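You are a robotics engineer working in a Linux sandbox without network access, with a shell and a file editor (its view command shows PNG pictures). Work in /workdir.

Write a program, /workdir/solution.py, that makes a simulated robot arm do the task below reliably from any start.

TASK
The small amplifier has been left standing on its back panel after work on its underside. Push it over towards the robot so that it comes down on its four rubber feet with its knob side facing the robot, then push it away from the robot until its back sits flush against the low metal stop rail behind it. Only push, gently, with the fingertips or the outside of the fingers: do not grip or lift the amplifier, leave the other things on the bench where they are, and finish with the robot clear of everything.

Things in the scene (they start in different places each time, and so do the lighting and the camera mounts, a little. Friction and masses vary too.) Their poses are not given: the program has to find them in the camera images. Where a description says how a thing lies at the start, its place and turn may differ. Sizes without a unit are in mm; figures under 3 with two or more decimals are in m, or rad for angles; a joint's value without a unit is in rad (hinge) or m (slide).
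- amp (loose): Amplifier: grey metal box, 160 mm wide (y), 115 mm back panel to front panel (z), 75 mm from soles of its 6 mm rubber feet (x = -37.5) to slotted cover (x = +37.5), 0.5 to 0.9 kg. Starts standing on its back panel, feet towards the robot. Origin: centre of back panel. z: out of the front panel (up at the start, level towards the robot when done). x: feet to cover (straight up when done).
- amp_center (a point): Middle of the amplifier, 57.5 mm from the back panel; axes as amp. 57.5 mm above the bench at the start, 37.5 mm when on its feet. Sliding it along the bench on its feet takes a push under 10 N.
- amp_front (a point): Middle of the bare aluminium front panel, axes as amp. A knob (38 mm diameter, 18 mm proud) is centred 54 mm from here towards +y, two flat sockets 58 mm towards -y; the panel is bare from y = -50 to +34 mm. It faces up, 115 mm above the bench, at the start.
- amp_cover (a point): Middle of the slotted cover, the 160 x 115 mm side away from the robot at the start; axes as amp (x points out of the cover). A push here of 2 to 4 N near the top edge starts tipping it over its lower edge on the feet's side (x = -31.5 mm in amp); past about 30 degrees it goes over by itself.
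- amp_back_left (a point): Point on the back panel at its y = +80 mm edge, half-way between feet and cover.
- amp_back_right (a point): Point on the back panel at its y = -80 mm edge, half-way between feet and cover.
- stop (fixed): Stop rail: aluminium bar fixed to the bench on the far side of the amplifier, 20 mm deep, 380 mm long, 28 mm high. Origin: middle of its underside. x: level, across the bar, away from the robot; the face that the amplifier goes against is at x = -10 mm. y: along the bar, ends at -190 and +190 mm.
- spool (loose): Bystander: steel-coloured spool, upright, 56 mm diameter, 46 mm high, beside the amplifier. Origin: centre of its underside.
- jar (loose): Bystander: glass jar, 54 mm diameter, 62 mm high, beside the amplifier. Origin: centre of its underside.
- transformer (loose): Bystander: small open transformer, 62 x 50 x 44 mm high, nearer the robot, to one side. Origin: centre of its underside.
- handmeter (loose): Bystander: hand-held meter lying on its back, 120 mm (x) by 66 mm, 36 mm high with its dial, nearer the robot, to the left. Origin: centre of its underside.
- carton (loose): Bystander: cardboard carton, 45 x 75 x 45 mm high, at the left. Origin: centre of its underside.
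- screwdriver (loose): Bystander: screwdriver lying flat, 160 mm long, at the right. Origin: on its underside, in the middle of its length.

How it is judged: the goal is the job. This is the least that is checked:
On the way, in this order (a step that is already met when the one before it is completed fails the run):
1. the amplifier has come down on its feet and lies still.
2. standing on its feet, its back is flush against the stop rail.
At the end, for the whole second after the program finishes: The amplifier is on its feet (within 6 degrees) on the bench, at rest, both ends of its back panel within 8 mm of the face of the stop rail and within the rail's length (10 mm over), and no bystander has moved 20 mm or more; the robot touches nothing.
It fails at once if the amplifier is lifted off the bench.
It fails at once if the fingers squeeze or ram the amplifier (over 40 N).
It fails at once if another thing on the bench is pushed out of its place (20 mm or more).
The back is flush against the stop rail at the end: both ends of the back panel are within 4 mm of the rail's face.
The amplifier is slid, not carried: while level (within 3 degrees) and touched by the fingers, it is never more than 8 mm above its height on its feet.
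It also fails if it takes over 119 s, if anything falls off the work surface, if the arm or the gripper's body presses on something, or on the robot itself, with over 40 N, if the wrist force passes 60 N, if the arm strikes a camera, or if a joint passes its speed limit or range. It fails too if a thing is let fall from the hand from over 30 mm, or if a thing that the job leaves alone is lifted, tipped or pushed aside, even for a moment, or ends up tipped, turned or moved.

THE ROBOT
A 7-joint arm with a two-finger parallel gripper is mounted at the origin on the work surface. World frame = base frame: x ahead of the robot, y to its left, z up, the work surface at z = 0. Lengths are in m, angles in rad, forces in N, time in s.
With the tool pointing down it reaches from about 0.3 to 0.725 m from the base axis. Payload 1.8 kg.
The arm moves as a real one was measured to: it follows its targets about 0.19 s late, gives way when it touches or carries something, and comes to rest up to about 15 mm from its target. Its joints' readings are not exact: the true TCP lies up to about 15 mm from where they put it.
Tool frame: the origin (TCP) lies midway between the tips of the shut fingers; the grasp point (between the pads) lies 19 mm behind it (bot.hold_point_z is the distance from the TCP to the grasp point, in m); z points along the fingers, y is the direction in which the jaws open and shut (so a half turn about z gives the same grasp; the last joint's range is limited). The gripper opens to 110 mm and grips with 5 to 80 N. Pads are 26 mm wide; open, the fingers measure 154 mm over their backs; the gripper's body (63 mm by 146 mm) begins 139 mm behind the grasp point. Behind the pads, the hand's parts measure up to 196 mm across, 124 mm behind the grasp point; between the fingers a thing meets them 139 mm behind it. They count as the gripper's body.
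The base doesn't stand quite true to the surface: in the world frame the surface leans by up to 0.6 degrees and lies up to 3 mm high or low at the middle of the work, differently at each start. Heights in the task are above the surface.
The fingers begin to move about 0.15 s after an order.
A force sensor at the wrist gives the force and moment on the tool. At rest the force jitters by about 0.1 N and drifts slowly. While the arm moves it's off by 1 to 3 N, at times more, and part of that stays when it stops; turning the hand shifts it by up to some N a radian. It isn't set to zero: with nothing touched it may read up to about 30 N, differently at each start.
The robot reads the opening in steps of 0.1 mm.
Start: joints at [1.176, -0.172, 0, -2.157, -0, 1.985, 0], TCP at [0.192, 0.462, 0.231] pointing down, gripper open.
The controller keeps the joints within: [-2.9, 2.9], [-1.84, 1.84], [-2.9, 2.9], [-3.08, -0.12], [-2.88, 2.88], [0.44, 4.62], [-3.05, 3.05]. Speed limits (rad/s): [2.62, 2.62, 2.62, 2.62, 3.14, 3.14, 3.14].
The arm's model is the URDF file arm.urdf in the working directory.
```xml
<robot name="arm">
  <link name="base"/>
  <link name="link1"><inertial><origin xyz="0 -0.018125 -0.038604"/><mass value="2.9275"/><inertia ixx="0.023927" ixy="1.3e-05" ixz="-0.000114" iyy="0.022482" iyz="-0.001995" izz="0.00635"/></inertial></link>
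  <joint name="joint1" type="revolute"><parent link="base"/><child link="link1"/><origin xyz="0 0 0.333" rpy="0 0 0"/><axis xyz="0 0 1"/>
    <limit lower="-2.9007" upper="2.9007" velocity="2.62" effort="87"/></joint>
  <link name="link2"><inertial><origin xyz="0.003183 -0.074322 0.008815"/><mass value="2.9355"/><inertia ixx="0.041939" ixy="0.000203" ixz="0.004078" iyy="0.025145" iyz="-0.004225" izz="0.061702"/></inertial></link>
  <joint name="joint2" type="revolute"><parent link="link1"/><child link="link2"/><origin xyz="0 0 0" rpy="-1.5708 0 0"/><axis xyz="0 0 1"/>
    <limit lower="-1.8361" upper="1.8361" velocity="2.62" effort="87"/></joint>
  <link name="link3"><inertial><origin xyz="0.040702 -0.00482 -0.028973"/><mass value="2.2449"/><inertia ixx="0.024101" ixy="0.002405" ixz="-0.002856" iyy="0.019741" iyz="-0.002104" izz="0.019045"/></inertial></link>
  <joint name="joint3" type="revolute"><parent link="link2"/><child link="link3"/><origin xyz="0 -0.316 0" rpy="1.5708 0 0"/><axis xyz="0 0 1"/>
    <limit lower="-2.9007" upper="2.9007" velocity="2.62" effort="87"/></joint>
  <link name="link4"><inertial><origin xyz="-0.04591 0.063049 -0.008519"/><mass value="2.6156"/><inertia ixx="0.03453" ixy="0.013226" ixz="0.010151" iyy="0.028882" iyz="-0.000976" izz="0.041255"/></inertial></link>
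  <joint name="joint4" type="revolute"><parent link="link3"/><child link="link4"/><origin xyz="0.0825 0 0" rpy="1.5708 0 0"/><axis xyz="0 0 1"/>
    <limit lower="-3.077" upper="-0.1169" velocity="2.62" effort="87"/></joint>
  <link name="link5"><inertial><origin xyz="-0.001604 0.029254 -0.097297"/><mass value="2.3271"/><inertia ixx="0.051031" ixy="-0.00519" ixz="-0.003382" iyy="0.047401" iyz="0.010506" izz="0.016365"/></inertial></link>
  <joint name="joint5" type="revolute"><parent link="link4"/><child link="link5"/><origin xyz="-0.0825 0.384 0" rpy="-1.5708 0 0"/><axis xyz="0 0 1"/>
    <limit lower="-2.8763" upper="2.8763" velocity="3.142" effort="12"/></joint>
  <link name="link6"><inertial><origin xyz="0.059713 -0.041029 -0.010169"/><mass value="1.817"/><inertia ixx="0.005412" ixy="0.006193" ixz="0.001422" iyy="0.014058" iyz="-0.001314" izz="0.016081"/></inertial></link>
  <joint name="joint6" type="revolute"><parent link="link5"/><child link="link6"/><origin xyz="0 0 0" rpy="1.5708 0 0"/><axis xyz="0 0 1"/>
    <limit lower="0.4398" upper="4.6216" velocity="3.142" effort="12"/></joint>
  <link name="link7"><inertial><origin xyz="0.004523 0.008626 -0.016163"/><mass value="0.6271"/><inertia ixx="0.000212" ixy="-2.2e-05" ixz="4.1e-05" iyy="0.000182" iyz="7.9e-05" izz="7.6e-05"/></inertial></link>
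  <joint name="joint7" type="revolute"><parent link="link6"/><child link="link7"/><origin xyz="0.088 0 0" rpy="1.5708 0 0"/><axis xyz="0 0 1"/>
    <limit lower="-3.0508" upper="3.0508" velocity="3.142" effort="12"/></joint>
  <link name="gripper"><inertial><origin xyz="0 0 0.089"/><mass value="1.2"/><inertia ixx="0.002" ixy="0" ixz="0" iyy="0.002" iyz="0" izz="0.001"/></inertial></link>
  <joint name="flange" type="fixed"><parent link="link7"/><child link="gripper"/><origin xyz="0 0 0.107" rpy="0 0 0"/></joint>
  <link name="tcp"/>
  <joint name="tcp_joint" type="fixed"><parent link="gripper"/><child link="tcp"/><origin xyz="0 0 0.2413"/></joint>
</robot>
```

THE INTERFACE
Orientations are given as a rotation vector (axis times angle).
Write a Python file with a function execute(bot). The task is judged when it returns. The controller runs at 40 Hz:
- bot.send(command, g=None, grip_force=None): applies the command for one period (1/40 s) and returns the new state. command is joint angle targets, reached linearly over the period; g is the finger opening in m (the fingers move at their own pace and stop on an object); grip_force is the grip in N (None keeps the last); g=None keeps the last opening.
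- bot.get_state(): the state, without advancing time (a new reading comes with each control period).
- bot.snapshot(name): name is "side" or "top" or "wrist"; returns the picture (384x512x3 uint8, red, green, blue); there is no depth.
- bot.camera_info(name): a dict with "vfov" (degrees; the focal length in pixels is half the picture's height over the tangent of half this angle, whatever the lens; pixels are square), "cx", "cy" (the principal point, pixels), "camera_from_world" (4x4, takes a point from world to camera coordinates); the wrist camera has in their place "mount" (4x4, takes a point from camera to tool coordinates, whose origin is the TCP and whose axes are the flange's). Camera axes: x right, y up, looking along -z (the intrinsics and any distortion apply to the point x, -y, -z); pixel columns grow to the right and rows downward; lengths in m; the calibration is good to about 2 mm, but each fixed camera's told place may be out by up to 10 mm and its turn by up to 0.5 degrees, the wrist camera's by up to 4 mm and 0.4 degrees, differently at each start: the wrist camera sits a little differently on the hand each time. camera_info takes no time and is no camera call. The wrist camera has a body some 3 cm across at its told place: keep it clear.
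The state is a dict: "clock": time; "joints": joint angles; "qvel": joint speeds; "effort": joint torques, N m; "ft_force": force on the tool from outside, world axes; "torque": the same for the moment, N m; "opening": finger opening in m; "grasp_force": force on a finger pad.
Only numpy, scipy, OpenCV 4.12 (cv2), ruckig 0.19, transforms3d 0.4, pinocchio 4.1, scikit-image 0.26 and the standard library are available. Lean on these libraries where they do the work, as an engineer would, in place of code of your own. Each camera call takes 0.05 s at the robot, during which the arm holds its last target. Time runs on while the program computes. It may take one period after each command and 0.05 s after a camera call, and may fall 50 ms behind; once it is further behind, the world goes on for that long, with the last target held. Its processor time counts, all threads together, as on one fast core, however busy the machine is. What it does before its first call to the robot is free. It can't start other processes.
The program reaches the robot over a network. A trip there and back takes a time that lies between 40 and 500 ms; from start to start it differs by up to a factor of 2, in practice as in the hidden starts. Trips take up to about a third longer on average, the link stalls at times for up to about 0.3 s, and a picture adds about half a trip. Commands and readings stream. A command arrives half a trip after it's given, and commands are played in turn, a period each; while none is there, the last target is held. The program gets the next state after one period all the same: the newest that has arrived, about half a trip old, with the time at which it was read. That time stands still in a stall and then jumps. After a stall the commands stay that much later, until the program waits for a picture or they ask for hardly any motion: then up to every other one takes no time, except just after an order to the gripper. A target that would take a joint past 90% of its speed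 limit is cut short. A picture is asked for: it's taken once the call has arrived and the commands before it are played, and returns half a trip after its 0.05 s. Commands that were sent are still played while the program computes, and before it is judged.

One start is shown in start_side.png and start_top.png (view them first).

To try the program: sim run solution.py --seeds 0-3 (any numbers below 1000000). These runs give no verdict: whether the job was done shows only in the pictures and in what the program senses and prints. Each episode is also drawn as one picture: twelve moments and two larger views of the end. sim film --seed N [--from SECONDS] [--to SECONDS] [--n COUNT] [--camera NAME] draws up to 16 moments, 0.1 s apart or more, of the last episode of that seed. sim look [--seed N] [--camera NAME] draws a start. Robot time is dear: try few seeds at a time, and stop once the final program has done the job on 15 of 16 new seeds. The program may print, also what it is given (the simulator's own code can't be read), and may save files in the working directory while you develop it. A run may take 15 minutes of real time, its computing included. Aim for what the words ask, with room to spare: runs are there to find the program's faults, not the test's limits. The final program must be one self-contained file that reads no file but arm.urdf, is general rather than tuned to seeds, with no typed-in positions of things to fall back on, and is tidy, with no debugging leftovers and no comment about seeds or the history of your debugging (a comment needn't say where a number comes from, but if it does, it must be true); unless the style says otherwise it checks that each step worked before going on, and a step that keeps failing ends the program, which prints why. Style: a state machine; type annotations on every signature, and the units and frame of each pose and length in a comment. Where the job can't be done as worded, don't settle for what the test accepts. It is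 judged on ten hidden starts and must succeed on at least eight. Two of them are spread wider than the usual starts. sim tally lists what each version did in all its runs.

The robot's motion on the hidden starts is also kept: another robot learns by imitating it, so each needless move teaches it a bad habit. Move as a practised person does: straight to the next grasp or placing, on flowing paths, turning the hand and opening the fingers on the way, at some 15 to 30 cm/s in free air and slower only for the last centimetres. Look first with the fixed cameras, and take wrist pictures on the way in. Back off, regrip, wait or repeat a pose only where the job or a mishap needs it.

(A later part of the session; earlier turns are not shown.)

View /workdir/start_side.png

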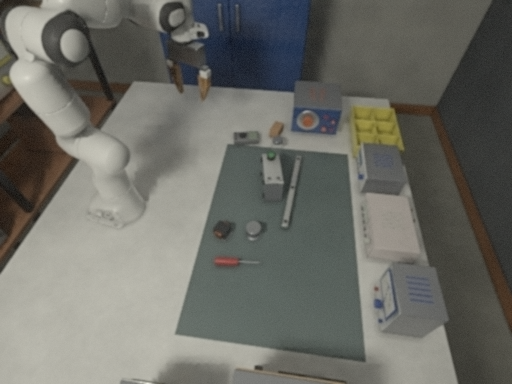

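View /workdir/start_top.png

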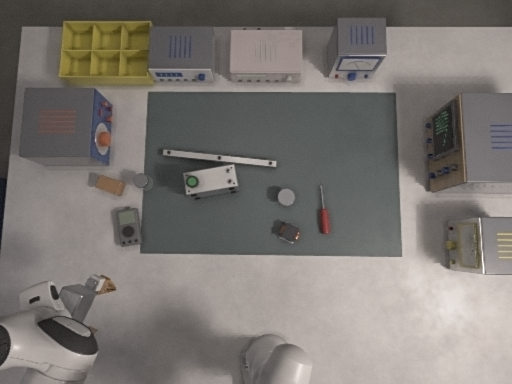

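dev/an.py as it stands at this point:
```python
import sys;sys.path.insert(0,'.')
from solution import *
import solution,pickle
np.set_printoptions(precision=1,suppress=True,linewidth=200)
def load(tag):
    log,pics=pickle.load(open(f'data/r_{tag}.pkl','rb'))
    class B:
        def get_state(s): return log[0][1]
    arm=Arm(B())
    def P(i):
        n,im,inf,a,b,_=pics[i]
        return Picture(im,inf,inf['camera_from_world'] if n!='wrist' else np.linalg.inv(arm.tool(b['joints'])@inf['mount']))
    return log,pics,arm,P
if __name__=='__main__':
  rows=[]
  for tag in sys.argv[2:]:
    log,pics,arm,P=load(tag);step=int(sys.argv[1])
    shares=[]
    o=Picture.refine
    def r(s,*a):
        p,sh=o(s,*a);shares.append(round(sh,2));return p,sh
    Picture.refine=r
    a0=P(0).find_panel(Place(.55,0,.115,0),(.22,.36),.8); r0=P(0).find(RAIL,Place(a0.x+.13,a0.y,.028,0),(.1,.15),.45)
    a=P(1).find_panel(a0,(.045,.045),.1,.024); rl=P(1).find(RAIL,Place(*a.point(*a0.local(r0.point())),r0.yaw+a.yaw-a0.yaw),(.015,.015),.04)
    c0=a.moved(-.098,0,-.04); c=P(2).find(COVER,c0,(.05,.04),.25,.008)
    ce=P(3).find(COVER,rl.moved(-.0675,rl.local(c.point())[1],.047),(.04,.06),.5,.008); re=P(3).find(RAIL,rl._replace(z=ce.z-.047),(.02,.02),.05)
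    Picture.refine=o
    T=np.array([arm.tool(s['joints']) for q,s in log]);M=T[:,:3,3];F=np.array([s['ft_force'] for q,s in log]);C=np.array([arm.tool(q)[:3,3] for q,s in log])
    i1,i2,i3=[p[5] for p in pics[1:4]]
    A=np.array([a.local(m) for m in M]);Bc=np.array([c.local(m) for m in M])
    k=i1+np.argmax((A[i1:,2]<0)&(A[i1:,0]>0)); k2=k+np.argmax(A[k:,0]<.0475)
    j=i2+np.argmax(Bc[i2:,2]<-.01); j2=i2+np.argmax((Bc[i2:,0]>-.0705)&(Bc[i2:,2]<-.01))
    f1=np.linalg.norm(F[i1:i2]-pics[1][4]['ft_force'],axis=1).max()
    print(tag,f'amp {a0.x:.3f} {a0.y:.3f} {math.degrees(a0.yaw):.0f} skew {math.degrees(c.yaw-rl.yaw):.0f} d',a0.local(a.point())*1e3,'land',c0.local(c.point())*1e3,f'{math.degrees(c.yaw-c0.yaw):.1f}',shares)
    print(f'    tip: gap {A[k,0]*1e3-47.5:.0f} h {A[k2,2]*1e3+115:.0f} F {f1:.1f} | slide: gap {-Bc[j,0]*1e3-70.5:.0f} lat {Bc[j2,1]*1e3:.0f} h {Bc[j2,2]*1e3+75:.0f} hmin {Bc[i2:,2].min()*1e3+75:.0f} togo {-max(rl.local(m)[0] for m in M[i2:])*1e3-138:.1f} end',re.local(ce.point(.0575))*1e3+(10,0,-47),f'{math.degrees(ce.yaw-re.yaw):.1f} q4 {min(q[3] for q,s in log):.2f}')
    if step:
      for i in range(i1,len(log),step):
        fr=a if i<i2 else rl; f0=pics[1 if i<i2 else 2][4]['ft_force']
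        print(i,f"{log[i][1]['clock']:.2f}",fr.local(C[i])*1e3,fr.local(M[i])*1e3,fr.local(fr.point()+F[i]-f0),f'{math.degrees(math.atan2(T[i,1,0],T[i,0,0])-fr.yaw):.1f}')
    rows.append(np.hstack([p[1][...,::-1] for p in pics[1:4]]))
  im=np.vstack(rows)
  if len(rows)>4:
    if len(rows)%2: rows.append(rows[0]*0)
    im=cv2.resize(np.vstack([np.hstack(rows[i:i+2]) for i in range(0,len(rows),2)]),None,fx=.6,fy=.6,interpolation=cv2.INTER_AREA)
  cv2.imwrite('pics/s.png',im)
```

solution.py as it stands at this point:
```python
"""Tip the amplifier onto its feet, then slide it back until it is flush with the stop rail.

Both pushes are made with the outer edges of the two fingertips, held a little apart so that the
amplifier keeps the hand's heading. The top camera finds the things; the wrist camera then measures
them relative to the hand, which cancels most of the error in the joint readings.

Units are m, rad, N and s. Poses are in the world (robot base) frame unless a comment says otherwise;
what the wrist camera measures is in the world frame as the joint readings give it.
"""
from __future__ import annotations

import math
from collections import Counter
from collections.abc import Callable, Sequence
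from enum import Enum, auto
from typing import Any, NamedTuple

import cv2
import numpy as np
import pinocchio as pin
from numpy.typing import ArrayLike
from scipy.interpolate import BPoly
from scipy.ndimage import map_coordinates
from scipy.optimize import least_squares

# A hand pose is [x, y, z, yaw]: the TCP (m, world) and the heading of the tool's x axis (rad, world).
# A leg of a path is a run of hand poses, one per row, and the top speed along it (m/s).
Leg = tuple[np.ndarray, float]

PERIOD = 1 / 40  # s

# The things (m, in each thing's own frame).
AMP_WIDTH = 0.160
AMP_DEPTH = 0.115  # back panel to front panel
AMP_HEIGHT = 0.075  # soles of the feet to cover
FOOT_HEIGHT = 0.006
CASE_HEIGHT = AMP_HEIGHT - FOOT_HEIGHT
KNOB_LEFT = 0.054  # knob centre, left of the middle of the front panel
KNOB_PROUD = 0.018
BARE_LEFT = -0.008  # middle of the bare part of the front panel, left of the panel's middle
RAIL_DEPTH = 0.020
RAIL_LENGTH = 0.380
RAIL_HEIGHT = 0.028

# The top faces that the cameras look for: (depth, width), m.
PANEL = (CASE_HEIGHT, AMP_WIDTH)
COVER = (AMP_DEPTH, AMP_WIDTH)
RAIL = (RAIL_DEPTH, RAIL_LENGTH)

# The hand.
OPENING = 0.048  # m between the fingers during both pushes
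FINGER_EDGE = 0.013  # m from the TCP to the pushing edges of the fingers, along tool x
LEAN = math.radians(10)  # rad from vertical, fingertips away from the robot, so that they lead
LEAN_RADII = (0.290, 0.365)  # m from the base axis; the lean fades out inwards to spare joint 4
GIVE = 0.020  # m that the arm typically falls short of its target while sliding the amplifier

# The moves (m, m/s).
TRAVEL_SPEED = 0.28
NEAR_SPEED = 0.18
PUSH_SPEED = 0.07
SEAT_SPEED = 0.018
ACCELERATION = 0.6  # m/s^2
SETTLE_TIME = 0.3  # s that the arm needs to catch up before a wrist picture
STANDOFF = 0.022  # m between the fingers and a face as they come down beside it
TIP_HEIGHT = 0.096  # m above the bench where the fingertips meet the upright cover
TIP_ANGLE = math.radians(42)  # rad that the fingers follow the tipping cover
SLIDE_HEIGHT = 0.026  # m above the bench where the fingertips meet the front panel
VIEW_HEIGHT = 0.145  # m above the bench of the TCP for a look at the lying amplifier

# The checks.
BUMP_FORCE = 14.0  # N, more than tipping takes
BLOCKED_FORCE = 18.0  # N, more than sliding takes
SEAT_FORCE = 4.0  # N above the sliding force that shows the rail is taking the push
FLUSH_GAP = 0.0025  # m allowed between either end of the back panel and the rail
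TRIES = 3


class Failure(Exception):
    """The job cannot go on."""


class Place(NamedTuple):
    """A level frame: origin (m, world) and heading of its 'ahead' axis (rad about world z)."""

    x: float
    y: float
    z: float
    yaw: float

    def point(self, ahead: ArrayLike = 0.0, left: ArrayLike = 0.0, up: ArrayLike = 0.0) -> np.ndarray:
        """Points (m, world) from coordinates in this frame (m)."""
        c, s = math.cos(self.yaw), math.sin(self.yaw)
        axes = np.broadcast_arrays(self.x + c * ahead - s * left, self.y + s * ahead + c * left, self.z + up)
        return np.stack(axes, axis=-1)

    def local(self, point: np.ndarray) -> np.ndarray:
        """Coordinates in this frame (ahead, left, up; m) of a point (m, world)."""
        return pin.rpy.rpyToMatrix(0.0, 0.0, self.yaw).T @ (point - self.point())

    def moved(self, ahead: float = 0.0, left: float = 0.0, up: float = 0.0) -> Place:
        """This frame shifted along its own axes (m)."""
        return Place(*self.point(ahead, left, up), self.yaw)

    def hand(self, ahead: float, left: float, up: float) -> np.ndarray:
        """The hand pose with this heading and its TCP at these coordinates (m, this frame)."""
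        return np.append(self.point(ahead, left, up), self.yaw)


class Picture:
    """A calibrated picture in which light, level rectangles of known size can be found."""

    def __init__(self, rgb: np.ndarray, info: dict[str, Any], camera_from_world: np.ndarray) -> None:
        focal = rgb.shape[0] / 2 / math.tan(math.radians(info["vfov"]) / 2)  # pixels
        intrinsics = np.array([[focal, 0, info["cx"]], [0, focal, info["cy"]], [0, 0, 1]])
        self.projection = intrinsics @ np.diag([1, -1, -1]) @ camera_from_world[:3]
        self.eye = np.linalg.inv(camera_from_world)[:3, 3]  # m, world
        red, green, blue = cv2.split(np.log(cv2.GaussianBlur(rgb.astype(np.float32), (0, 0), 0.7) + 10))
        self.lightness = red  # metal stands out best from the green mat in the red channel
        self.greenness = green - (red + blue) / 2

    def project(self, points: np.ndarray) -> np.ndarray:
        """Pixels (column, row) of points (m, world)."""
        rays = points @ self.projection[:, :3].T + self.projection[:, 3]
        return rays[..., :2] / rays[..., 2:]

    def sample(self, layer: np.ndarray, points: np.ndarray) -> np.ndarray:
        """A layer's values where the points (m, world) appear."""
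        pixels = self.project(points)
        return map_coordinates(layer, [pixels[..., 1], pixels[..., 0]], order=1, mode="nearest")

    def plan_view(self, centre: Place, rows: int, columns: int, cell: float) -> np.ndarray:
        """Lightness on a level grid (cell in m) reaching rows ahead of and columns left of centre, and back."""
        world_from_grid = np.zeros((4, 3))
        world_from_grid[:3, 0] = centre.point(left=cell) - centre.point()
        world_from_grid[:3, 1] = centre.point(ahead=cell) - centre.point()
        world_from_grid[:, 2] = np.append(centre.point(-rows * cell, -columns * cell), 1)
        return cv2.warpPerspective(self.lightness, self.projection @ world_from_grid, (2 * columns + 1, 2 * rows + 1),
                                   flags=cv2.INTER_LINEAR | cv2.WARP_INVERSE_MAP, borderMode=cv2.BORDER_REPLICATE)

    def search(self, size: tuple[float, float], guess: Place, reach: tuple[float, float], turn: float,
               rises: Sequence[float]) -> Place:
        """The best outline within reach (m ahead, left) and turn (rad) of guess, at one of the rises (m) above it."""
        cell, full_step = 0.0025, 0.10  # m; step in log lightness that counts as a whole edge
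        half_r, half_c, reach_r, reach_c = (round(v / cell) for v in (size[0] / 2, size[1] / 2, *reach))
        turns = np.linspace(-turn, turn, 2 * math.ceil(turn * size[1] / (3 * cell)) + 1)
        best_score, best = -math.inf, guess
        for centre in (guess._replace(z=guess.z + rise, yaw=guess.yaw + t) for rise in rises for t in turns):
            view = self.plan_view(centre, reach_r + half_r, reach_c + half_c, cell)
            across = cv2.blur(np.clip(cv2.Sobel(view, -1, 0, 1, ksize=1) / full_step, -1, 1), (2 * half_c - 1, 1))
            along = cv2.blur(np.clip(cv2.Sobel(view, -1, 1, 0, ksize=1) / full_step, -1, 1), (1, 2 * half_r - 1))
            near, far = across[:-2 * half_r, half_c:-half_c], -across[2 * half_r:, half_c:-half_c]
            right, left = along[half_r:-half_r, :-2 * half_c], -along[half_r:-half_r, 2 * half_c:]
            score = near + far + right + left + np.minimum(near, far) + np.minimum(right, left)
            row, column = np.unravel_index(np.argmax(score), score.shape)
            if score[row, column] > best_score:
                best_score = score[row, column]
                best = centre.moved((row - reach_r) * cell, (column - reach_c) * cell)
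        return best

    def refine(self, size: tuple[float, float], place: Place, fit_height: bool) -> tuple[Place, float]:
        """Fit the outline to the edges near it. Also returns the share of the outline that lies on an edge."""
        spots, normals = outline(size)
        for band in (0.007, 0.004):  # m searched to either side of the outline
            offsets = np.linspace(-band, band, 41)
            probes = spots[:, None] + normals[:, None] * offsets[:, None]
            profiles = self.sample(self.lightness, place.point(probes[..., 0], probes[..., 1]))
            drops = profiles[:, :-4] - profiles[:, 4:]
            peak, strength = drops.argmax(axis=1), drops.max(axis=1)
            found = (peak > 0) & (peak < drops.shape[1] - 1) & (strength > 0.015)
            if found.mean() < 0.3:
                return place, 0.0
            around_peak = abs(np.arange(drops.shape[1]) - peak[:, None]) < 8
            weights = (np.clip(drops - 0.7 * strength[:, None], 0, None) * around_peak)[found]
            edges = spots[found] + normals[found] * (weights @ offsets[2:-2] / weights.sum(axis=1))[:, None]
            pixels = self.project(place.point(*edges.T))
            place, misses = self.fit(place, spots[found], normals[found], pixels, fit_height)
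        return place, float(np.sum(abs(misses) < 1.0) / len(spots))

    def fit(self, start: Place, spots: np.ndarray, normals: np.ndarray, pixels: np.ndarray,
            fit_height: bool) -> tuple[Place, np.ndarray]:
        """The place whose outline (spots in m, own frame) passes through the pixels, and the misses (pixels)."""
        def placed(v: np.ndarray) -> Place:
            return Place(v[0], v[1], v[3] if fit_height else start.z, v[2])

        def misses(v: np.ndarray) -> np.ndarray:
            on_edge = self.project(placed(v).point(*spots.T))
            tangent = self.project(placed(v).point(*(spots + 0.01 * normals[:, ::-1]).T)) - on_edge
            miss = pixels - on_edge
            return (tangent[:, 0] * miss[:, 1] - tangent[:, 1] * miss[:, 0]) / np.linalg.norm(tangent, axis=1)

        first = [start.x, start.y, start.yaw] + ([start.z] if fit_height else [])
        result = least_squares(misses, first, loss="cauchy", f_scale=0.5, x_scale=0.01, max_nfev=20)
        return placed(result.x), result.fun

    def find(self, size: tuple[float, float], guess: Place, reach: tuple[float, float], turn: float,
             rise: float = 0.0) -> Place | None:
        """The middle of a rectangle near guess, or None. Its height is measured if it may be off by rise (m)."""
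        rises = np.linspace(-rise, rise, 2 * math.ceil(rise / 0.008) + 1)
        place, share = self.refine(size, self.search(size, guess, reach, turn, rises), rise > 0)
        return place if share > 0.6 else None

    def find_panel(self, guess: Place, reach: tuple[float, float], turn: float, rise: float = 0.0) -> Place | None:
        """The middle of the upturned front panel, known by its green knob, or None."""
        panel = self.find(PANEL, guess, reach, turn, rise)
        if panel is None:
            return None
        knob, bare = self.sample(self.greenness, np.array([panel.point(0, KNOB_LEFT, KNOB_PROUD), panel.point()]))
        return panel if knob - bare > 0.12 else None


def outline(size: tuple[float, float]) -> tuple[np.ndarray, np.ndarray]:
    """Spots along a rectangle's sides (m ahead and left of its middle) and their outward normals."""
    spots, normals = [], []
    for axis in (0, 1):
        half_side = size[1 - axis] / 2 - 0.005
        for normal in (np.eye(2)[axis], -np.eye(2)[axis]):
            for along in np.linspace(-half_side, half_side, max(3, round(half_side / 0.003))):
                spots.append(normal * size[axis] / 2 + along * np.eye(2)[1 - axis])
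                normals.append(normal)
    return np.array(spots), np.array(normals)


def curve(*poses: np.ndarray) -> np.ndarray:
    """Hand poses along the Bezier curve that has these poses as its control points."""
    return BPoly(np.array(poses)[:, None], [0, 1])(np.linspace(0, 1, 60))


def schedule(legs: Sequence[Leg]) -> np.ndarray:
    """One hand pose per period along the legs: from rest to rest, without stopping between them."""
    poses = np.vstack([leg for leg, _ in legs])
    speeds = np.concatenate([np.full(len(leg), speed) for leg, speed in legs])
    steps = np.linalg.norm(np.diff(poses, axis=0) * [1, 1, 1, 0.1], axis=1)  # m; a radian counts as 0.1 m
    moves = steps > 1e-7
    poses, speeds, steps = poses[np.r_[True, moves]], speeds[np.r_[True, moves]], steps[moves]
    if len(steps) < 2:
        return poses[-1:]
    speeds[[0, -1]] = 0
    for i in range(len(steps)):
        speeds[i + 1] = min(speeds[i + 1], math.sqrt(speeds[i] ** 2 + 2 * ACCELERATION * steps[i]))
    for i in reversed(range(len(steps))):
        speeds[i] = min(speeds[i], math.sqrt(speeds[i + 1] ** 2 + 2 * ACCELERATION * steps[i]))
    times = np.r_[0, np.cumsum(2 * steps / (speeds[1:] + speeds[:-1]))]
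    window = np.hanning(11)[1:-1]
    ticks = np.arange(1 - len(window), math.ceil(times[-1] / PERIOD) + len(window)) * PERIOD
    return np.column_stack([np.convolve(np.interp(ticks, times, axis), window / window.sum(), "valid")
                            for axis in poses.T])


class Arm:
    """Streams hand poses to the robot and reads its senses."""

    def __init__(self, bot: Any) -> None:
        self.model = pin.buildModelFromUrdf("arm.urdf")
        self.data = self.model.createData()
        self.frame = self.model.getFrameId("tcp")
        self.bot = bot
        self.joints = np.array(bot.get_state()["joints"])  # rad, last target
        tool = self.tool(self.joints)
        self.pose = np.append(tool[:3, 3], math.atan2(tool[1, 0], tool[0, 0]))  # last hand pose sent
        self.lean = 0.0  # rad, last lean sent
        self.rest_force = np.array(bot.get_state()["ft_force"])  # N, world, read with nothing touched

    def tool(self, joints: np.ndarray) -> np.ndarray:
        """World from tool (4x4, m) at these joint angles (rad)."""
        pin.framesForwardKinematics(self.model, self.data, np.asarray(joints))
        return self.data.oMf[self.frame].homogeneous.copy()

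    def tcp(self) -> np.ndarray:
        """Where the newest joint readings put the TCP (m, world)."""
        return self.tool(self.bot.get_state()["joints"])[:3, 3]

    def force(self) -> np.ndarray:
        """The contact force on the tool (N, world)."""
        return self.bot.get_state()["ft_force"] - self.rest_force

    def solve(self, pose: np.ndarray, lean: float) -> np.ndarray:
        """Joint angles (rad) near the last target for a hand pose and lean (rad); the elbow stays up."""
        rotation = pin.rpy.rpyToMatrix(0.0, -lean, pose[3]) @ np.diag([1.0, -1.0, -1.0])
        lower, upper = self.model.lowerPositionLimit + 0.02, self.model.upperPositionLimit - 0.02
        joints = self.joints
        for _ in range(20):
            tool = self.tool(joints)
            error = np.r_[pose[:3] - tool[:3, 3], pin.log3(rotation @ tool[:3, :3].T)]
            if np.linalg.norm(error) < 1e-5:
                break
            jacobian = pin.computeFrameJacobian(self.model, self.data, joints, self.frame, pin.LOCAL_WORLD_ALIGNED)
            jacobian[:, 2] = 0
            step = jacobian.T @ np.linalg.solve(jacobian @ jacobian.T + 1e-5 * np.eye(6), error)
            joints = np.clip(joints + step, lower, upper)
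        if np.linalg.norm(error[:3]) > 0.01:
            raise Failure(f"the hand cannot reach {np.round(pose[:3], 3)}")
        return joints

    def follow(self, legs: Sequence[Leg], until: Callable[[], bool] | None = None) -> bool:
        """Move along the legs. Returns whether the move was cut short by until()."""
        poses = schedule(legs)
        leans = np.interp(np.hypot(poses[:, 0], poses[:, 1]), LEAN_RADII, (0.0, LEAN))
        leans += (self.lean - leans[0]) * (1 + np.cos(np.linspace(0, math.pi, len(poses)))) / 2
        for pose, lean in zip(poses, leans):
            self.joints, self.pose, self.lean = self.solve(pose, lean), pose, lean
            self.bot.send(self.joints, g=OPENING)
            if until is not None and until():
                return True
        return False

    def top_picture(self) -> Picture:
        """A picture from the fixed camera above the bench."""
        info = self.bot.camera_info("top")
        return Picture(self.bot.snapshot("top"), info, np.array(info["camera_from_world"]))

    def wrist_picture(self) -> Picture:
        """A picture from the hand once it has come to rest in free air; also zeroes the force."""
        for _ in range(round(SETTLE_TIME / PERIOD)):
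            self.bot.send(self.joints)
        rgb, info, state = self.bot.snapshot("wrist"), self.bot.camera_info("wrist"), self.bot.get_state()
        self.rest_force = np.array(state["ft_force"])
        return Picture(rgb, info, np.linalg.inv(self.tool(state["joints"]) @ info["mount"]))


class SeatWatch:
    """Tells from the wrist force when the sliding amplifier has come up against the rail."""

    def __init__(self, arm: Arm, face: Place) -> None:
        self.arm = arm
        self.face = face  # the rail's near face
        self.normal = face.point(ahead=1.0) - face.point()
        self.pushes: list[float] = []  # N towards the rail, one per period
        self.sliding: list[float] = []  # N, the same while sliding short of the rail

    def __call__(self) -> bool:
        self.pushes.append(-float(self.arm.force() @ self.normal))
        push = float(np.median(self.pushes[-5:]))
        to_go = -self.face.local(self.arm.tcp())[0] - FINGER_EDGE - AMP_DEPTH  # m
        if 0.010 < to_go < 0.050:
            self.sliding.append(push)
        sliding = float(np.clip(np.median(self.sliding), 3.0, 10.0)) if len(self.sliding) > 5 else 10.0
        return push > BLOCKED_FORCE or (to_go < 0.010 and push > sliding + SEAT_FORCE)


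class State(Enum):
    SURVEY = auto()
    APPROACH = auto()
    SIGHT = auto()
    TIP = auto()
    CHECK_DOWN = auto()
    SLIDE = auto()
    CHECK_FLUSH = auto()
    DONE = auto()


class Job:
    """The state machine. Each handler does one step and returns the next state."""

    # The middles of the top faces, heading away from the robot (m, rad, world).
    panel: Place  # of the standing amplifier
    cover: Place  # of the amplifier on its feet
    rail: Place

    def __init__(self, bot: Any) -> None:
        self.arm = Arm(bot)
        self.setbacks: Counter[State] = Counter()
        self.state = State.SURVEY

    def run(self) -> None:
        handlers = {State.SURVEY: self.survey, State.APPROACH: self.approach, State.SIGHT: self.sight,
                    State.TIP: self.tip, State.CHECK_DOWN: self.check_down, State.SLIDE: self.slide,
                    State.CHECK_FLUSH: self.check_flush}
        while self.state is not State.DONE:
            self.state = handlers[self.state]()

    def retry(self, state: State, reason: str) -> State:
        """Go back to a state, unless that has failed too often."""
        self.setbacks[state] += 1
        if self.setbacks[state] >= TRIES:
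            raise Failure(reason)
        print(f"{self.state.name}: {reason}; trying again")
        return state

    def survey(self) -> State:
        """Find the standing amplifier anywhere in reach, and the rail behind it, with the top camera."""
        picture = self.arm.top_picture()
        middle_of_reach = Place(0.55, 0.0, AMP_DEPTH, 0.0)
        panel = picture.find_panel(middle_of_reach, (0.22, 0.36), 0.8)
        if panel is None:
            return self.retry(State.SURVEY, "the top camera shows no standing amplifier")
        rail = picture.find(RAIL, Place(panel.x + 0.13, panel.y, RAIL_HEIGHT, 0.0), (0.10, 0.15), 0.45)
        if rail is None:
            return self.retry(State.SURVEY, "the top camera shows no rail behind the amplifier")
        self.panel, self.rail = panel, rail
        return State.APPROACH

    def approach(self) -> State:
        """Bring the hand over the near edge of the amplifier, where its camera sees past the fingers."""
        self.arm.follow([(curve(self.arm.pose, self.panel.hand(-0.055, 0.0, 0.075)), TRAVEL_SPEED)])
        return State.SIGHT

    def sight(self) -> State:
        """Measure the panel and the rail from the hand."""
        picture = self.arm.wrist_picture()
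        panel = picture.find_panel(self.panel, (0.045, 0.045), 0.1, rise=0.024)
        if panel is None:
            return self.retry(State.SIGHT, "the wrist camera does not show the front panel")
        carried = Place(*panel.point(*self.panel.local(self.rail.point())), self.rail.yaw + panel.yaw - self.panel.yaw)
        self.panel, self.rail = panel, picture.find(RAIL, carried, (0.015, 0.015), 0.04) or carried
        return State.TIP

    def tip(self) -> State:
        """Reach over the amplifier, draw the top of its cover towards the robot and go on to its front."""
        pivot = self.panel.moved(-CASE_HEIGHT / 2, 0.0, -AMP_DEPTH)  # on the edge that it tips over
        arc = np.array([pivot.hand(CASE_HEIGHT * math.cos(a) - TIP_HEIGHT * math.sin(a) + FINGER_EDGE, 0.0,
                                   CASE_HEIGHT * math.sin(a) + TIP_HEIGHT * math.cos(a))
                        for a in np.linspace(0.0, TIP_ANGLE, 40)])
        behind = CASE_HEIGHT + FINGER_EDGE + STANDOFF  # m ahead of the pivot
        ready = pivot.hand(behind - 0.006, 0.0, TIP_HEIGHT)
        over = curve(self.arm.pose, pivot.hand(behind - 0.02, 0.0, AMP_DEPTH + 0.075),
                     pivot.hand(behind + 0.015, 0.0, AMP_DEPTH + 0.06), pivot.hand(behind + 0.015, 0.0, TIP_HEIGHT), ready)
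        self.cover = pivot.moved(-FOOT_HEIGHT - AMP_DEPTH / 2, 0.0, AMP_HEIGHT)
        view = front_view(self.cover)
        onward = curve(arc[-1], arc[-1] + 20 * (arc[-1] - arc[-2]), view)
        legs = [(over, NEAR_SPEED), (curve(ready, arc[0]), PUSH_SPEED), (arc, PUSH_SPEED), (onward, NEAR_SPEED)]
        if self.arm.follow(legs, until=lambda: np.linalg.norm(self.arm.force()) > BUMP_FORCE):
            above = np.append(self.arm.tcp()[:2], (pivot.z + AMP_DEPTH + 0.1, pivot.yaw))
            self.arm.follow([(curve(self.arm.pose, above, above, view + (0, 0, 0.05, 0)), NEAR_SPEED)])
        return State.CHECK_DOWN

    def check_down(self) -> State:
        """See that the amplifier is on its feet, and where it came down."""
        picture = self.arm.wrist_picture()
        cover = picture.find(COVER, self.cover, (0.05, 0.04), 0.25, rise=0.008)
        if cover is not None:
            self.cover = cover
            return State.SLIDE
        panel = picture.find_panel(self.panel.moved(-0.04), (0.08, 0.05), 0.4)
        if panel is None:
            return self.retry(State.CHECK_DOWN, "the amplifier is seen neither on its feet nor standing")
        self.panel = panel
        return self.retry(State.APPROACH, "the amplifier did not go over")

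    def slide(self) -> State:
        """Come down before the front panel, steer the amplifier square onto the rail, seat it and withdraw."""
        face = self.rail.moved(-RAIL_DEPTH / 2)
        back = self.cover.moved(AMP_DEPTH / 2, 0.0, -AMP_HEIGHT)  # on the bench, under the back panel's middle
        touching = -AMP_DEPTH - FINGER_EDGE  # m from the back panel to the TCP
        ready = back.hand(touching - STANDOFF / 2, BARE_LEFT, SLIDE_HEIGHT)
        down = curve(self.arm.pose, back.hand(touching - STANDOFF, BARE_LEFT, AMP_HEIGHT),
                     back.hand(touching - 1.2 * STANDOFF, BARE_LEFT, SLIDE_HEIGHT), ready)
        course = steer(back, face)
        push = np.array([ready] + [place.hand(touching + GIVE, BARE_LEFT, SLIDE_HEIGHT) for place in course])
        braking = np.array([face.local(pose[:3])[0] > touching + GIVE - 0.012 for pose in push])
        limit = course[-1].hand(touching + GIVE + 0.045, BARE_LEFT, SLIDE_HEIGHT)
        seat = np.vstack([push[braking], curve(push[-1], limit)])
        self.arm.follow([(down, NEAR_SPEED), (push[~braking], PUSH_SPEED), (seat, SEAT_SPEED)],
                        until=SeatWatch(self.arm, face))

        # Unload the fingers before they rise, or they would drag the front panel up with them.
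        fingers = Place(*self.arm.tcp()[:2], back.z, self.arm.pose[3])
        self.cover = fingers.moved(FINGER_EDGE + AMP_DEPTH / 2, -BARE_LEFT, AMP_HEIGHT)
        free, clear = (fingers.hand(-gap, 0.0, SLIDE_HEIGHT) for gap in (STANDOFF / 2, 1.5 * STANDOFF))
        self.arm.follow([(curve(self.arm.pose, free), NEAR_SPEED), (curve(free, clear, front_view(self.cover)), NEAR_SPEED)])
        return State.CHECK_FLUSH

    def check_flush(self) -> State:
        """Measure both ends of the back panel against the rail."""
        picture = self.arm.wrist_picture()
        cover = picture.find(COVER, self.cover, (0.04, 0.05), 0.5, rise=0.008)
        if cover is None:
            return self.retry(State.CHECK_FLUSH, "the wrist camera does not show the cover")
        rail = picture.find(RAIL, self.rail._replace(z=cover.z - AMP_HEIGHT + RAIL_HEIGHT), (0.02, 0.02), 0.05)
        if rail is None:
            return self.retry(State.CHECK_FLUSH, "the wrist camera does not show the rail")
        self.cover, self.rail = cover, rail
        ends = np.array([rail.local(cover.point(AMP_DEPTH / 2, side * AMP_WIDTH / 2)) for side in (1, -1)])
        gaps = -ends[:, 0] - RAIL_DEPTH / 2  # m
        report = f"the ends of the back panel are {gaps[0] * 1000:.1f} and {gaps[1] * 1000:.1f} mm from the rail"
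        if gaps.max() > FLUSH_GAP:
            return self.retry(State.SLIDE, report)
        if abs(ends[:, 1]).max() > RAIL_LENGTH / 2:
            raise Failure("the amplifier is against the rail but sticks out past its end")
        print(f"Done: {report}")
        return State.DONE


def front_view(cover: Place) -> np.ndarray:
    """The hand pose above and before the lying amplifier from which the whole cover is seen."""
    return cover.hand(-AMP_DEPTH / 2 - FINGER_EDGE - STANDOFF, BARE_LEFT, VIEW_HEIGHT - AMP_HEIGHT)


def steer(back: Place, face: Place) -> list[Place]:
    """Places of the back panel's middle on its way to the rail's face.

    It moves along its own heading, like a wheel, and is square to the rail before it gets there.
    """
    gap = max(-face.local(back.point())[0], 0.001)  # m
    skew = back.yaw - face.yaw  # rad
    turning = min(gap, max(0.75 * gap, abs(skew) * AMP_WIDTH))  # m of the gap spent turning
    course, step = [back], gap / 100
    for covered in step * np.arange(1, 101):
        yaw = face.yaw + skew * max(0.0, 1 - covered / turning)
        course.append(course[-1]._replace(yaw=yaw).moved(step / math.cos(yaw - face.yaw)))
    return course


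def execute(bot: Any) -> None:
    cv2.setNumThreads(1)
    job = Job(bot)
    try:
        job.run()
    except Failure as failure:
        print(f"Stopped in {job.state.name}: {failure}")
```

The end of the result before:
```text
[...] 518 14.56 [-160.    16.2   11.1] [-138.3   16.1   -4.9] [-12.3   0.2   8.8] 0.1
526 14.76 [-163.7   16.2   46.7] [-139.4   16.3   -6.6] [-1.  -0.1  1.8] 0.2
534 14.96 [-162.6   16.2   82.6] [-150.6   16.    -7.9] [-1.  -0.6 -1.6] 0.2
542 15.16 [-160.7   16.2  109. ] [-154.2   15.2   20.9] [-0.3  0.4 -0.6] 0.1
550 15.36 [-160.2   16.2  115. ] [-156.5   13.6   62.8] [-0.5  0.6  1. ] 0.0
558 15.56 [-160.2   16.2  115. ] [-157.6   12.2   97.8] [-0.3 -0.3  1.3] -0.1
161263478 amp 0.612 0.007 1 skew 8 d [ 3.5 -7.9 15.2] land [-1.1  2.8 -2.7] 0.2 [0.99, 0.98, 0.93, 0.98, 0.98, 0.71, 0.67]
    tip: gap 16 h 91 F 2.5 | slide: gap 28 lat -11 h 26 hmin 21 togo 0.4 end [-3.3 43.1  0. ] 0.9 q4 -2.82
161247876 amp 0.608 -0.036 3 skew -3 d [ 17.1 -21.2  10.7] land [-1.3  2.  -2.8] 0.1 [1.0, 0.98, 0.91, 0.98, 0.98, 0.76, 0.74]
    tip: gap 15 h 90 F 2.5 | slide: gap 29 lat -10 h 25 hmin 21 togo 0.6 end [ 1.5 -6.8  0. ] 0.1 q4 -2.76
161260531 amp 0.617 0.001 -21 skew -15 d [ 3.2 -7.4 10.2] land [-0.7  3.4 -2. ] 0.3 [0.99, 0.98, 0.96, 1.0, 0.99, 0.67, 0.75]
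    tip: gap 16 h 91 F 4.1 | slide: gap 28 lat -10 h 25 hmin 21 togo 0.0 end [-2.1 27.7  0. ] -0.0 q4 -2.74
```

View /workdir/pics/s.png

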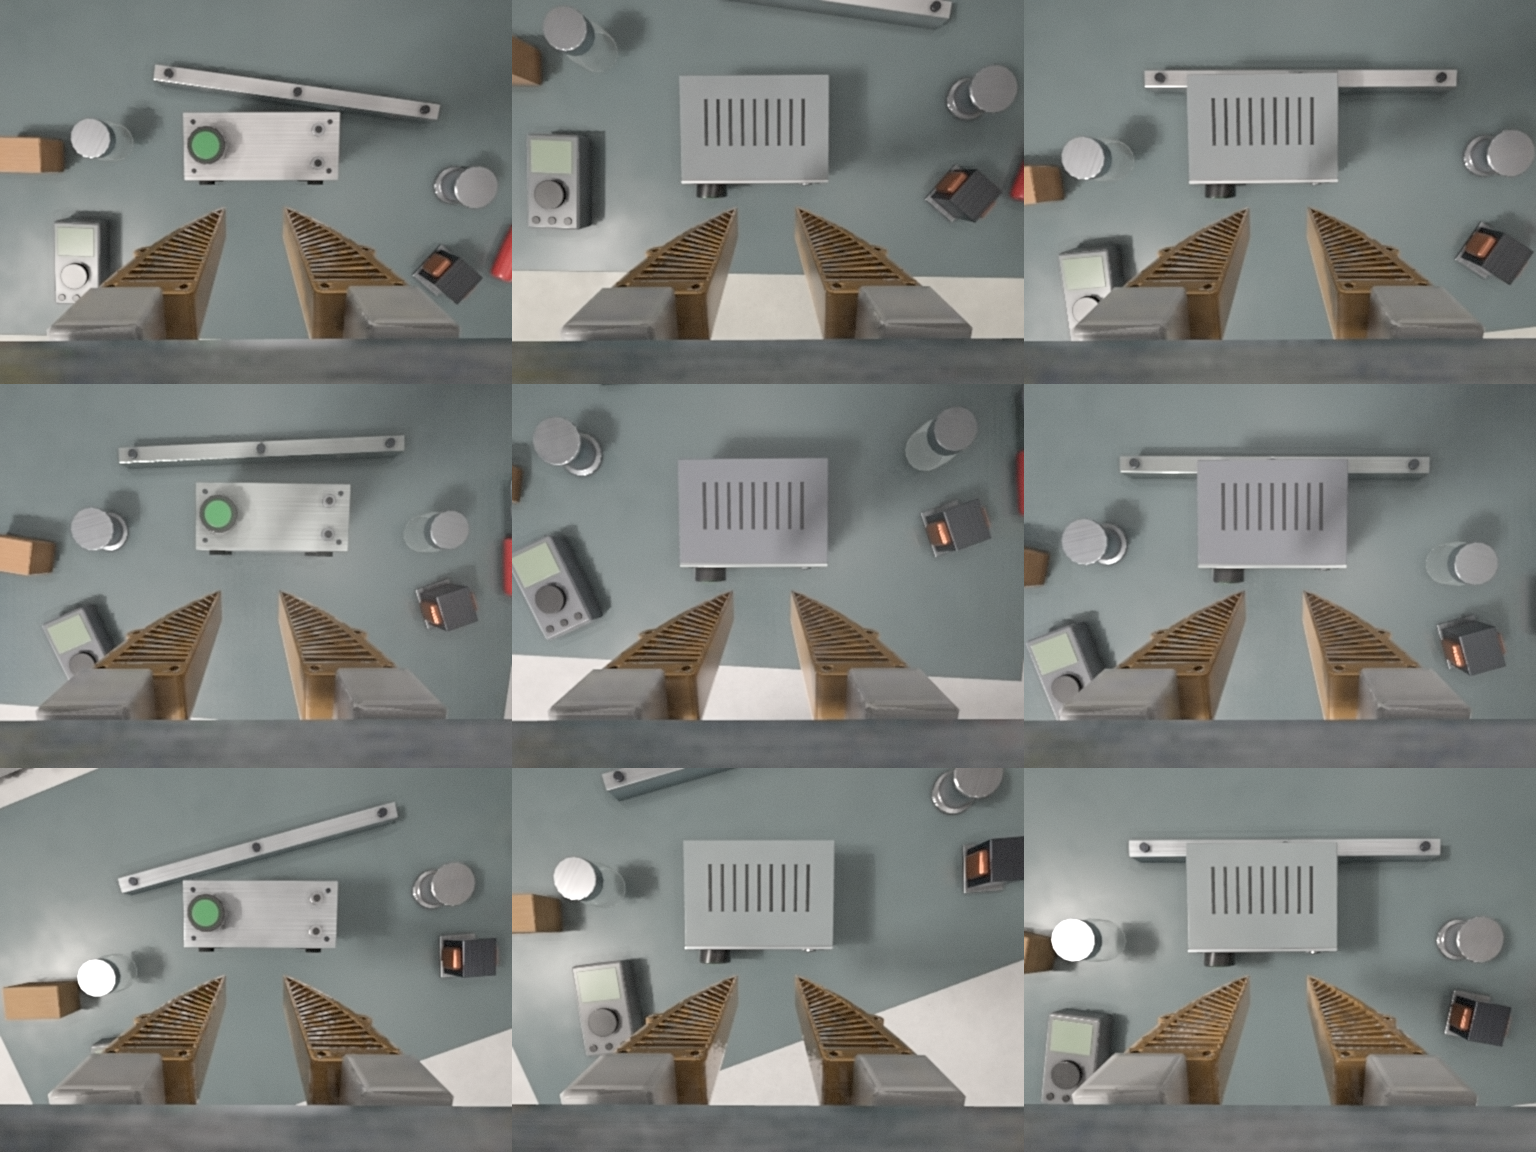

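```bash
cd /workdir; cat > dev/ed.py <<'E'
s=open('solution.py').read()
def rep(a,b,n=1):
    global s
    assert s.count(a)==n,(a,s.count(a)); s=s.replace(a,b)
rep('''# The top faces that the cameras look for: (depth, width), m.
PANEL = (CASE_HEIGHT, AMP_WIDTH)
COVER = (AMP_DEPTH, AMP_WIDTH)
RAIL = (RAIL_DEPTH, RAIL_LENGTH)

''','')
rep('''class Picture:
''','''class Face(NamedTuple):
    """A level rectangle that the cameras look for."""

    depth: float  # m, along its own 'ahead' axis
    width: float  # m, along its own 'left' axis
    far_edge_shows: bool

    def corners(self, place: Place) -> np.ndarray:
        """Its corners (m, world) with its middle at place."""
        return place.point(np.array([1, 1, -1, -1]) * self.depth / 2, np.array([1, -1, -1, 1]) * self.width / 2)

    def outline(self) -> tuple[np.ndarray, np.ndarray]:
        """Spots along the edges that show (m ahead and left of its middle) and their outward normals."""
        size = np.array([self.depth, self.width])
        spots, normals = [], []
        for normal in np.array([(-1, 0), (0, 1), (0, -1)] + ([(1, 0)] if self.far_edge_shows else [])):
            tangent = abs(normal[::-1])
            half_edge = size @ tangent / 2 - 0.005  # m, short of the corners
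            for along in np.linspace(-half_edge, half_edge, max(3, round(half_edge / 0.003))):
                spots.append(normal * size / 2 + along * tangent)
                normals.append(normal)
        return np.array(spots), np.array(normals)


PANEL = Face(CASE_HEIGHT, AMP_WIDTH, True)
COVER = Face(AMP_DEPTH, AMP_WIDTH, False)  # its far edge is lost against the rail
RAIL = Face(RAIL_DEPTH, RAIL_LENGTH, True)


class Picture:
''')
a=s.index('def outline(size');b=s.index('def curve(');s=s[:a]+s[b:]
rep("        self.eye = np.linalg.inv(camera_from_world)[:3, 3]  # m, world\n","")
rep('''    def search(self, size: tuple[float, float], guess: Place, reach: tuple[float, float], turn: float,
               rises: Sequence[float]) -> Place:''','''    def search(self, face: Face, guess: Place, reach: tuple[float, float], turn: float, rises: np.ndarray) -> Place:''')
rep("(size[0] / 2, size[1] / 2, *reach)","(face.depth / 2, face.width / 2, *reach)")
rep("turn * size[1] / (3","turn * face.width / (3")
rep('''            score = near + far''','''            if not face.far_edge_shows:
                far = near
            score = near + far''')
rep('''    def refine(self, size: tuple[float, float], place: Place, fit_height: bool) -> tuple[Place, float]:
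        """Fit the outline to the edges near it. Also returns the share of the outline that lies on an edge."""
        spots, normals = outline(size)
''','''    def refine(self, face: Face, place: Place, fit_height: bool, screen: np.ndarray | None) -> tuple[Place, float]:
        """Fit the outline to the edges near it. Also returns the share of the outline that lies on an edge."""
        spots, normals = face.outline()
        if screen is not None:
            polygon, pixels = self.project(screen).astype(np.float32), self.project(place.point(*spots.T))
            in_sight = [cv2.pointPolygonTest(polygon, tuple(pixel), True) < -8 for pixel in pixels]
            spots, normals = spots[in_sight], normals[in_sight]
''')
a=s.index('    def find(self');b=s.index('    def find_panel')
s=s[:a]+'''    def find(self, face: Face, guess: Place, reach: tuple[float, float], turn: float, rise: float = 0.0,
             screen: np.ndarray | None = None) -> Place | None:
        """The middle of a face within reach (m ahead, left) and turn (rad) of guess, or None.

        Its height is measured too if it may be off by rise (m). screen holds the corners (m, world) of
        something that may hide part of it.
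        """
        rises = np.linspace(-rise, rise, 2 * math.ceil(rise / 0.008) + 1)
        place, share = self.refine(face, self.search(face, guess, reach, turn, rises), rise > 0, screen)
        return place if share > 0.6 else None

    def find_cover(self, guess: Place, reach: tuple[float, float], turn: float) -> Place | None:
        """The middle of the upturned cover, known by its dark slots, or None."""
        cover = self.find(COVER, guess, reach, turn, rise=0.008)
        if cover is None:
            return None
        across_slots = self.sample(self.lightness, cover.point(left=np.linspace(-0.04, 0.04, 80)))
        return cover if np.ptp(across_slots) > 0.15 else None

'''+s[b:]
rep('''picture.find(RAIL, carried, (0.015, 0.015), 0.04) or carried''','''rail or carried''')
rep('''        carried = Place(*panel.point(*self.panel.local(self.rail.point())), self.rail.yaw + panel.yaw - self.panel.yaw)
''','''        carried = self.rail if self.rail_sighted else Place(
            *panel.point(*self.panel.local(self.rail.point())), self.rail.yaw + panel.yaw - self.panel.yaw)
        rail = picture.find(RAIL, carried, (0.015, 0.015), 0.04, screen=PANEL.corners(panel))
        self.rail_sighted = True
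''')
rep('''        self.state = State.SURVEY
''','''        self.rail_sighted = False  # whether the rail's place has been corrected from the hand
        self.state = State.SURVEY
''')
rep("picture.find(COVER, self.cover, (0.05, 0.04), 0.25, rise=0.008)","picture.find_cover(self.cover, (0.05, 0.04), 0.25)")
rep("picture.find(COVER, self.cover, (0.04, 0.05), 0.5, rise=0.008)","picture.find_cover(self.cover, (0.04, 0.05), 0.5)")
rep('''        rail = picture.find(RAIL, self.rail._replace(z=cover.z - AMP_HEIGHT + RAIL_HEIGHT), (0.02, 0.02), 0.05)
''','''        guess = self.rail._replace(z=cover.z - AMP_HEIGHT + RAIL_HEIGHT)
        rail = picture.find(RAIL, guess, (0.015, 0.015), 0.04, screen=COVER.corners(cover))
''')
rep("rail.local(cover.point(AMP_DEPTH / 2, side * AMP_WIDTH / 2)) for side in (1, -1)])","rail.local(corner) for corner in COVER.corners(cover)[:2]])  # m, rail's frame")
rep("until=lambda: np.linalg.norm(self.arm.force()) > BUMP_FORCE","until=self.arm.bumped")
rep('''    def solve(self''','''    def bumped(self) -> bool:
        """Whether the tool has met more than tipping the amplifier takes."""
        return bool(np.linalg.norm(self.force()) > BUMP_FORCE)

    def solve(self''')
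rep('''        return push > BLOCKED_FORCE or (to_go < 0.010 and push > sliding + SEAT_FORCE)''','''        blocked = np.linalg.norm(force) > BLOCKED_FORCE
        return bool(blocked or (to_go < 0.010 and push > sliding + SEAT_FORCE))''')
rep('''np.median(self.sliding), 3.0, 10.0)) if len(self.sliding) > 5 else 10.0''','''np.median(self.sliding), 3.0, 14.0)) if len(self.sliding) > 5 else 10.0  # N''')
rep('''        self.pushes.append(-float(self.arm.force() @ self.normal))
        push = float(np.median(self.pushes[-5:]))
''','''        self.forces.append(self.arm.force())
        force = np.median(self.forces[-5:], axis=0)
        push = -float(force @ self.normal)
''')
rep('''        self.pushes: list[float] = []  # N towards the rail, one per period
        self.sliding: list[float] = []  # N, the same while sliding short of the rail''','''        self.forces: list[np.ndarray] = []  # N, world, one per period
        self.sliding: list[float] = []  # N towards the rail while sliding short of it''')
rep("BLOCKED_FORCE = 18.0","BLOCKED_FORCE = 21.0")
rep('''        fingers = Place(*self.arm.tcp()[:2], back.z, self.arm.pose[3])
        self.cover = fingers.moved(FINGER_EDGE + AMP_DEPTH / 2, -BARE_LEFT, AMP_HEIGHT)
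        free, clear = (fingers.hand(-gap, 0.0, SLIDE_HEIGHT) for gap in (STANDOFF / 2, 1.5 * STANDOFF))
        self.arm.follow([(curve(self.arm.pose, free), NEAR_SPEED), (curve(free, clear, front_view(self.cover)), NEAR_SPEED)])
''','''        fingers = Place(*self.arm.tcp(), self.arm.pose[3])
        self.cover = fingers.moved(FINGER_EDGE + AMP_DEPTH / 2, -BARE_LEFT)._replace(z=self.cover.z)
        free = fingers.hand(-STANDOFF / 2, 0.0, 0.0)
        rising = curve(free, fingers.hand(-1.5 * STANDOFF, 0.0, 0.0), front_view(self.cover))
        self.arm.follow([(curve(self.arm.pose, free), NEAR_SPEED), (rising, NEAR_SPEED)])
''')
open('solution.py','w').write(s)
s=open('dev/an.py').read()
rep("rl=P(1).find(RAIL,Place(*a.point(*a0.local(r0.point())),r0.yaw+a.yaw-a0.yaw),(.015,.015),.04)","rl=P(1).find(RAIL,Place(*a.point(*a0.local(r0.point())),r0.yaw+a.yaw-a0.yaw),(.015,.015),.04,screen=PANEL.corners(a))")
rep("P(2).find(COVER,c0,(.05,.04),.25,.008)","P(2).find_cover(c0,(.05,.04),.25)")
rep("P(3).find(COVER,rl.moved(-.0675,rl.local(c.point())[1],.047),(.04,.06),.5,.008)","P(3).find_cover(rl.moved(-.0675,rl.local(c.point())[1],.047),(.04,.06),.5)")
rep("(.02,.02),.05)","(.015,.015),.04,screen=COVER.corners(ce))")
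rep("    if step:\n","""    Fs=F[i2:i3]-pics[2][4]['ft_force']; tg=np.array([-rl.local(m)[0]-.138 for m in M[i2:i3]]); w=(tg>.01)&(tg<.06)&(np.arange(len(tg))<np.argmin(tg))
    print('    slideF',np.median(Fs[w],0),'max',np.linalg.norm(Fs,axis=1).max().round(1),'slots',np.ptp(P(2).sample(P(2).lightness,c.point(left=np.linspace(-.04,.04,80)))).round(2),'knob',[-np.diff(P(i).sample(P(i).greenness,np.array([x.point(0,.054,.018),x.point()])))[0].round(2).item() for i,x in ((0,a0),(1,a))])
    if step:
""")
open('dev/an.py','w').write(s)
E
python dev/ed.py;  python dev/an.py 0 161263478 161247876 161260531
cat > dev/reach.py <<'E'
import sys;sys.path.insert(0,'.')
from solution import *
import itertools
class B:
    def __init__(s): s.q=np.array([1.176,-.172,0,-2.157,0,1.985,0]); s.L=[s.q]
    def get_state(s): return dict(joints=s.q,ft_force=np.zeros(3))
    def send(s,q,g=None): s.q=q; s.L.append(q)
np.set_printoptions(precision=2,suppress=True,linewidth=200)
for x,y,yaw in itertools.product((.46,.49,.52,.66,.70),(0,.24),(-.55,0,.55)):
    b=B();j=Job(b);j.panel=Place(x,y,.115,yaw);j.rail=Place(x+.1,y,.028,yaw*.3)
    E=[];so=j.arm.solve
    def sv(p,l):
        q=so(p,l);E.append(np.linalg.norm(j.arm.tool(q)[:3,3]-p[:3]));return q
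    j.arm.solve=sv
    try: j.approach();j.tip();j.slide();m='ok'
    except Failure as f: m=str(f)
    L=np.array(b.L);print(x,y,yaw,m,f'err {max(E)*1e3:.1f} q4 {L[:,3].min():.2f} {L[:,3].max():.2f} vmax',abs(np.diff(L,axis=0)).max()*40,len(L)/40)
E
python dev/reach.py
```

```text
161263478 amp 0.612 0.007 1 skew 8 d [ 3.5 -7.9 15.2] land [-1.3  2.8 -3.5] 0.1 [0.99, 0.98, 0.93, 0.97, 0.97, 0.95, 0.86]
    tip: gap 16 h 91 F 2.5 | slide: gap 28 lat -12 h 26 hmin 21 togo 0.5 end [-3.2 45.3  0. ] 0.8 q4 -2.82
    slideF [-6.7 -1.   3.3] max 16.6 slots 0.66 knob [0.36000001430511475, 0.38999998569488525]
161247876 amp 0.608 -0.036 3 skew -3 d [ 17.1 -21.2  10.7] land [-1.5  2.  -3.8] -0.1 [1.0, 0.98, 0.91, 0.98, 1.0, 0.92, 0.84]
    tip: gap 15 h 90 F 2.5 | slide: gap 28 lat -11 h 26 hmin 22 togo 0.6 end [-2.4  0.6  0. ] 0.4 q4 -2.76
    slideF [-5.9 -1.1  2.5] max 13.5 slots 0.49 knob [0.33000001311302185, 0.3400000035762787]
161260531 amp 0.617 0.001 -21 skew -15 d [ 3.2 -7.4 10.2] land [-0.9  3.5 -2.5] 0.4 [0.99, 0.98, 0.96, 1.0, 0.98, 0.93, 0.95]
    tip: gap 16 h 91 F 4.1 | slide: gap 28 lat -10 h 25 hmin 21 togo 0.1 end [-2.3 28.   0. ] 0.0 q4 -2.74
    slideF [-7.   0.8  3.8] max 16.3 slots 0.66 knob [0.3400000035762787, 0.3700000047683716]
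0.46 0 -0.55 ok err 0.0 q4 -3.02 -2.16 vmax 0.8295551216302144 14.425
0.46 0 0 the hand cannot reach [ 0.27 -0.01  0.07] err 9.6 q4 -3.06 -2.16 vmax 0.8208311698605852 7.375
0.46 0 0.55 ok err 0.0 q4 -3.00 -2.16 vmax 0.8359371609591126 14.45
0.46 0.24 -0.55 ok err 0.0 q4 -2.64 -2.16 vmax 1.1436562891566204 13.8
0.46 0.24 0 ok err 0.0 q4 -2.97 -2.16 vmax 0.7832824295764773 13.575
0.46 0.24 0.55 ok err 0.0 q4 -3.03 -2.16 vmax 0.9327303839790702 13.725
0.49 0 -0.55 ok err 0.0 q4 -2.98 -2.16 vmax 0.7913960434733447 14.475
0.49 0 0 ok err 0.0 q4 -3.05 -2.16 vmax 0.9313339213573002 14.3
0.49 0 0.55 ok err 0.0 q4 -2.96 -2.16 vmax 0.7895552502205505 14.5
0.49 0.24 -0.55 ok err 0.0 q4 -2.57 -2.13 vmax 1.0640853357306757 13.875
0.49 0.24 0 ok err 0.0 q4 -2.91 -2.12 vmax 0.7022246692925416 13.625
0.49 0.24 0.55 ok err 0.0 q4 -3.01 -2.12 vmax 0.9270202866180988 13.8
0.52 0 -0.55 ok err 0.0 q4 -2.93 -2.16 vmax 0.7100992388895833 14.525
0.52 0 0 ok err 0.0 q4 -3.03 -2.16 vmax 0.9386693390152523 14.35
0.52 0 0.55 ok err 0.0 q4 -2.89 -2.16 vmax 0.7542985091940202 14.55
0.52 0.24 -0.55 ok err 0.0 q4 -2.49 -2.03 vmax 0.9941586071264208 13.95
0.52 0.24 0 ok err 0.0 q4 -2.85 -2.02 vmax 0.6572693400945051 13.7
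0.52 0.24 0.55 ok err 0.0 q4 -2.94 -2.02 vmax 0.7642065000359288 13.875
0.66 0 -0.55 ok err 0.0 q4 -2.52 -1.65 vmax 0.5710534896664665 14.825
0.66 0 0 ok err 0.0 q4 -2.68 -1.64 vmax 0.6855686793833193 14.625
0.66 0 0.55 ok err 0.0 q4 -2.48 -1.65 vmax 0.6520635767301552 14.825
0.66 0.24 -0.55 ok err 0.0 q4 -2.20 -1.43 vmax 0.7459128608638643 14.35
0.66 0.24 0 ok err 0.0 q4 -2.48 -1.41 vmax 0.7333283522860867 14.1
0.66 0.24 0.55 ok err 0.0 q4 -2.51 -1.41 vmax 0.7669281319732058 14.275
0.7 0 -0.55 ok err 0.0 q4 -2.39 -1.43 vmax 0.6536295592305308 14.925
0.7 0 0 ok err 0.0 q4 -2.56 -1.42 vmax 0.7770976321598155 14.725
0.7 0 0.55 ok err 0.0 q4 -2.39 -1.43 vmax 0.6536296645248552 14.925
0.7 0.24 -0.55 ok err 0.0 q4 -2.18 -1.18 vmax 0.7249889291920297 14.475
0.7 0.24 0 ok err 0.0 q4 -2.37 -1.15 vmax 0.8884386541194722 14.225
0.7 0.24 0.55 ok err 0.0 q4 -2.38 -1.14 vmax 0.9165642847511268 14.4
```

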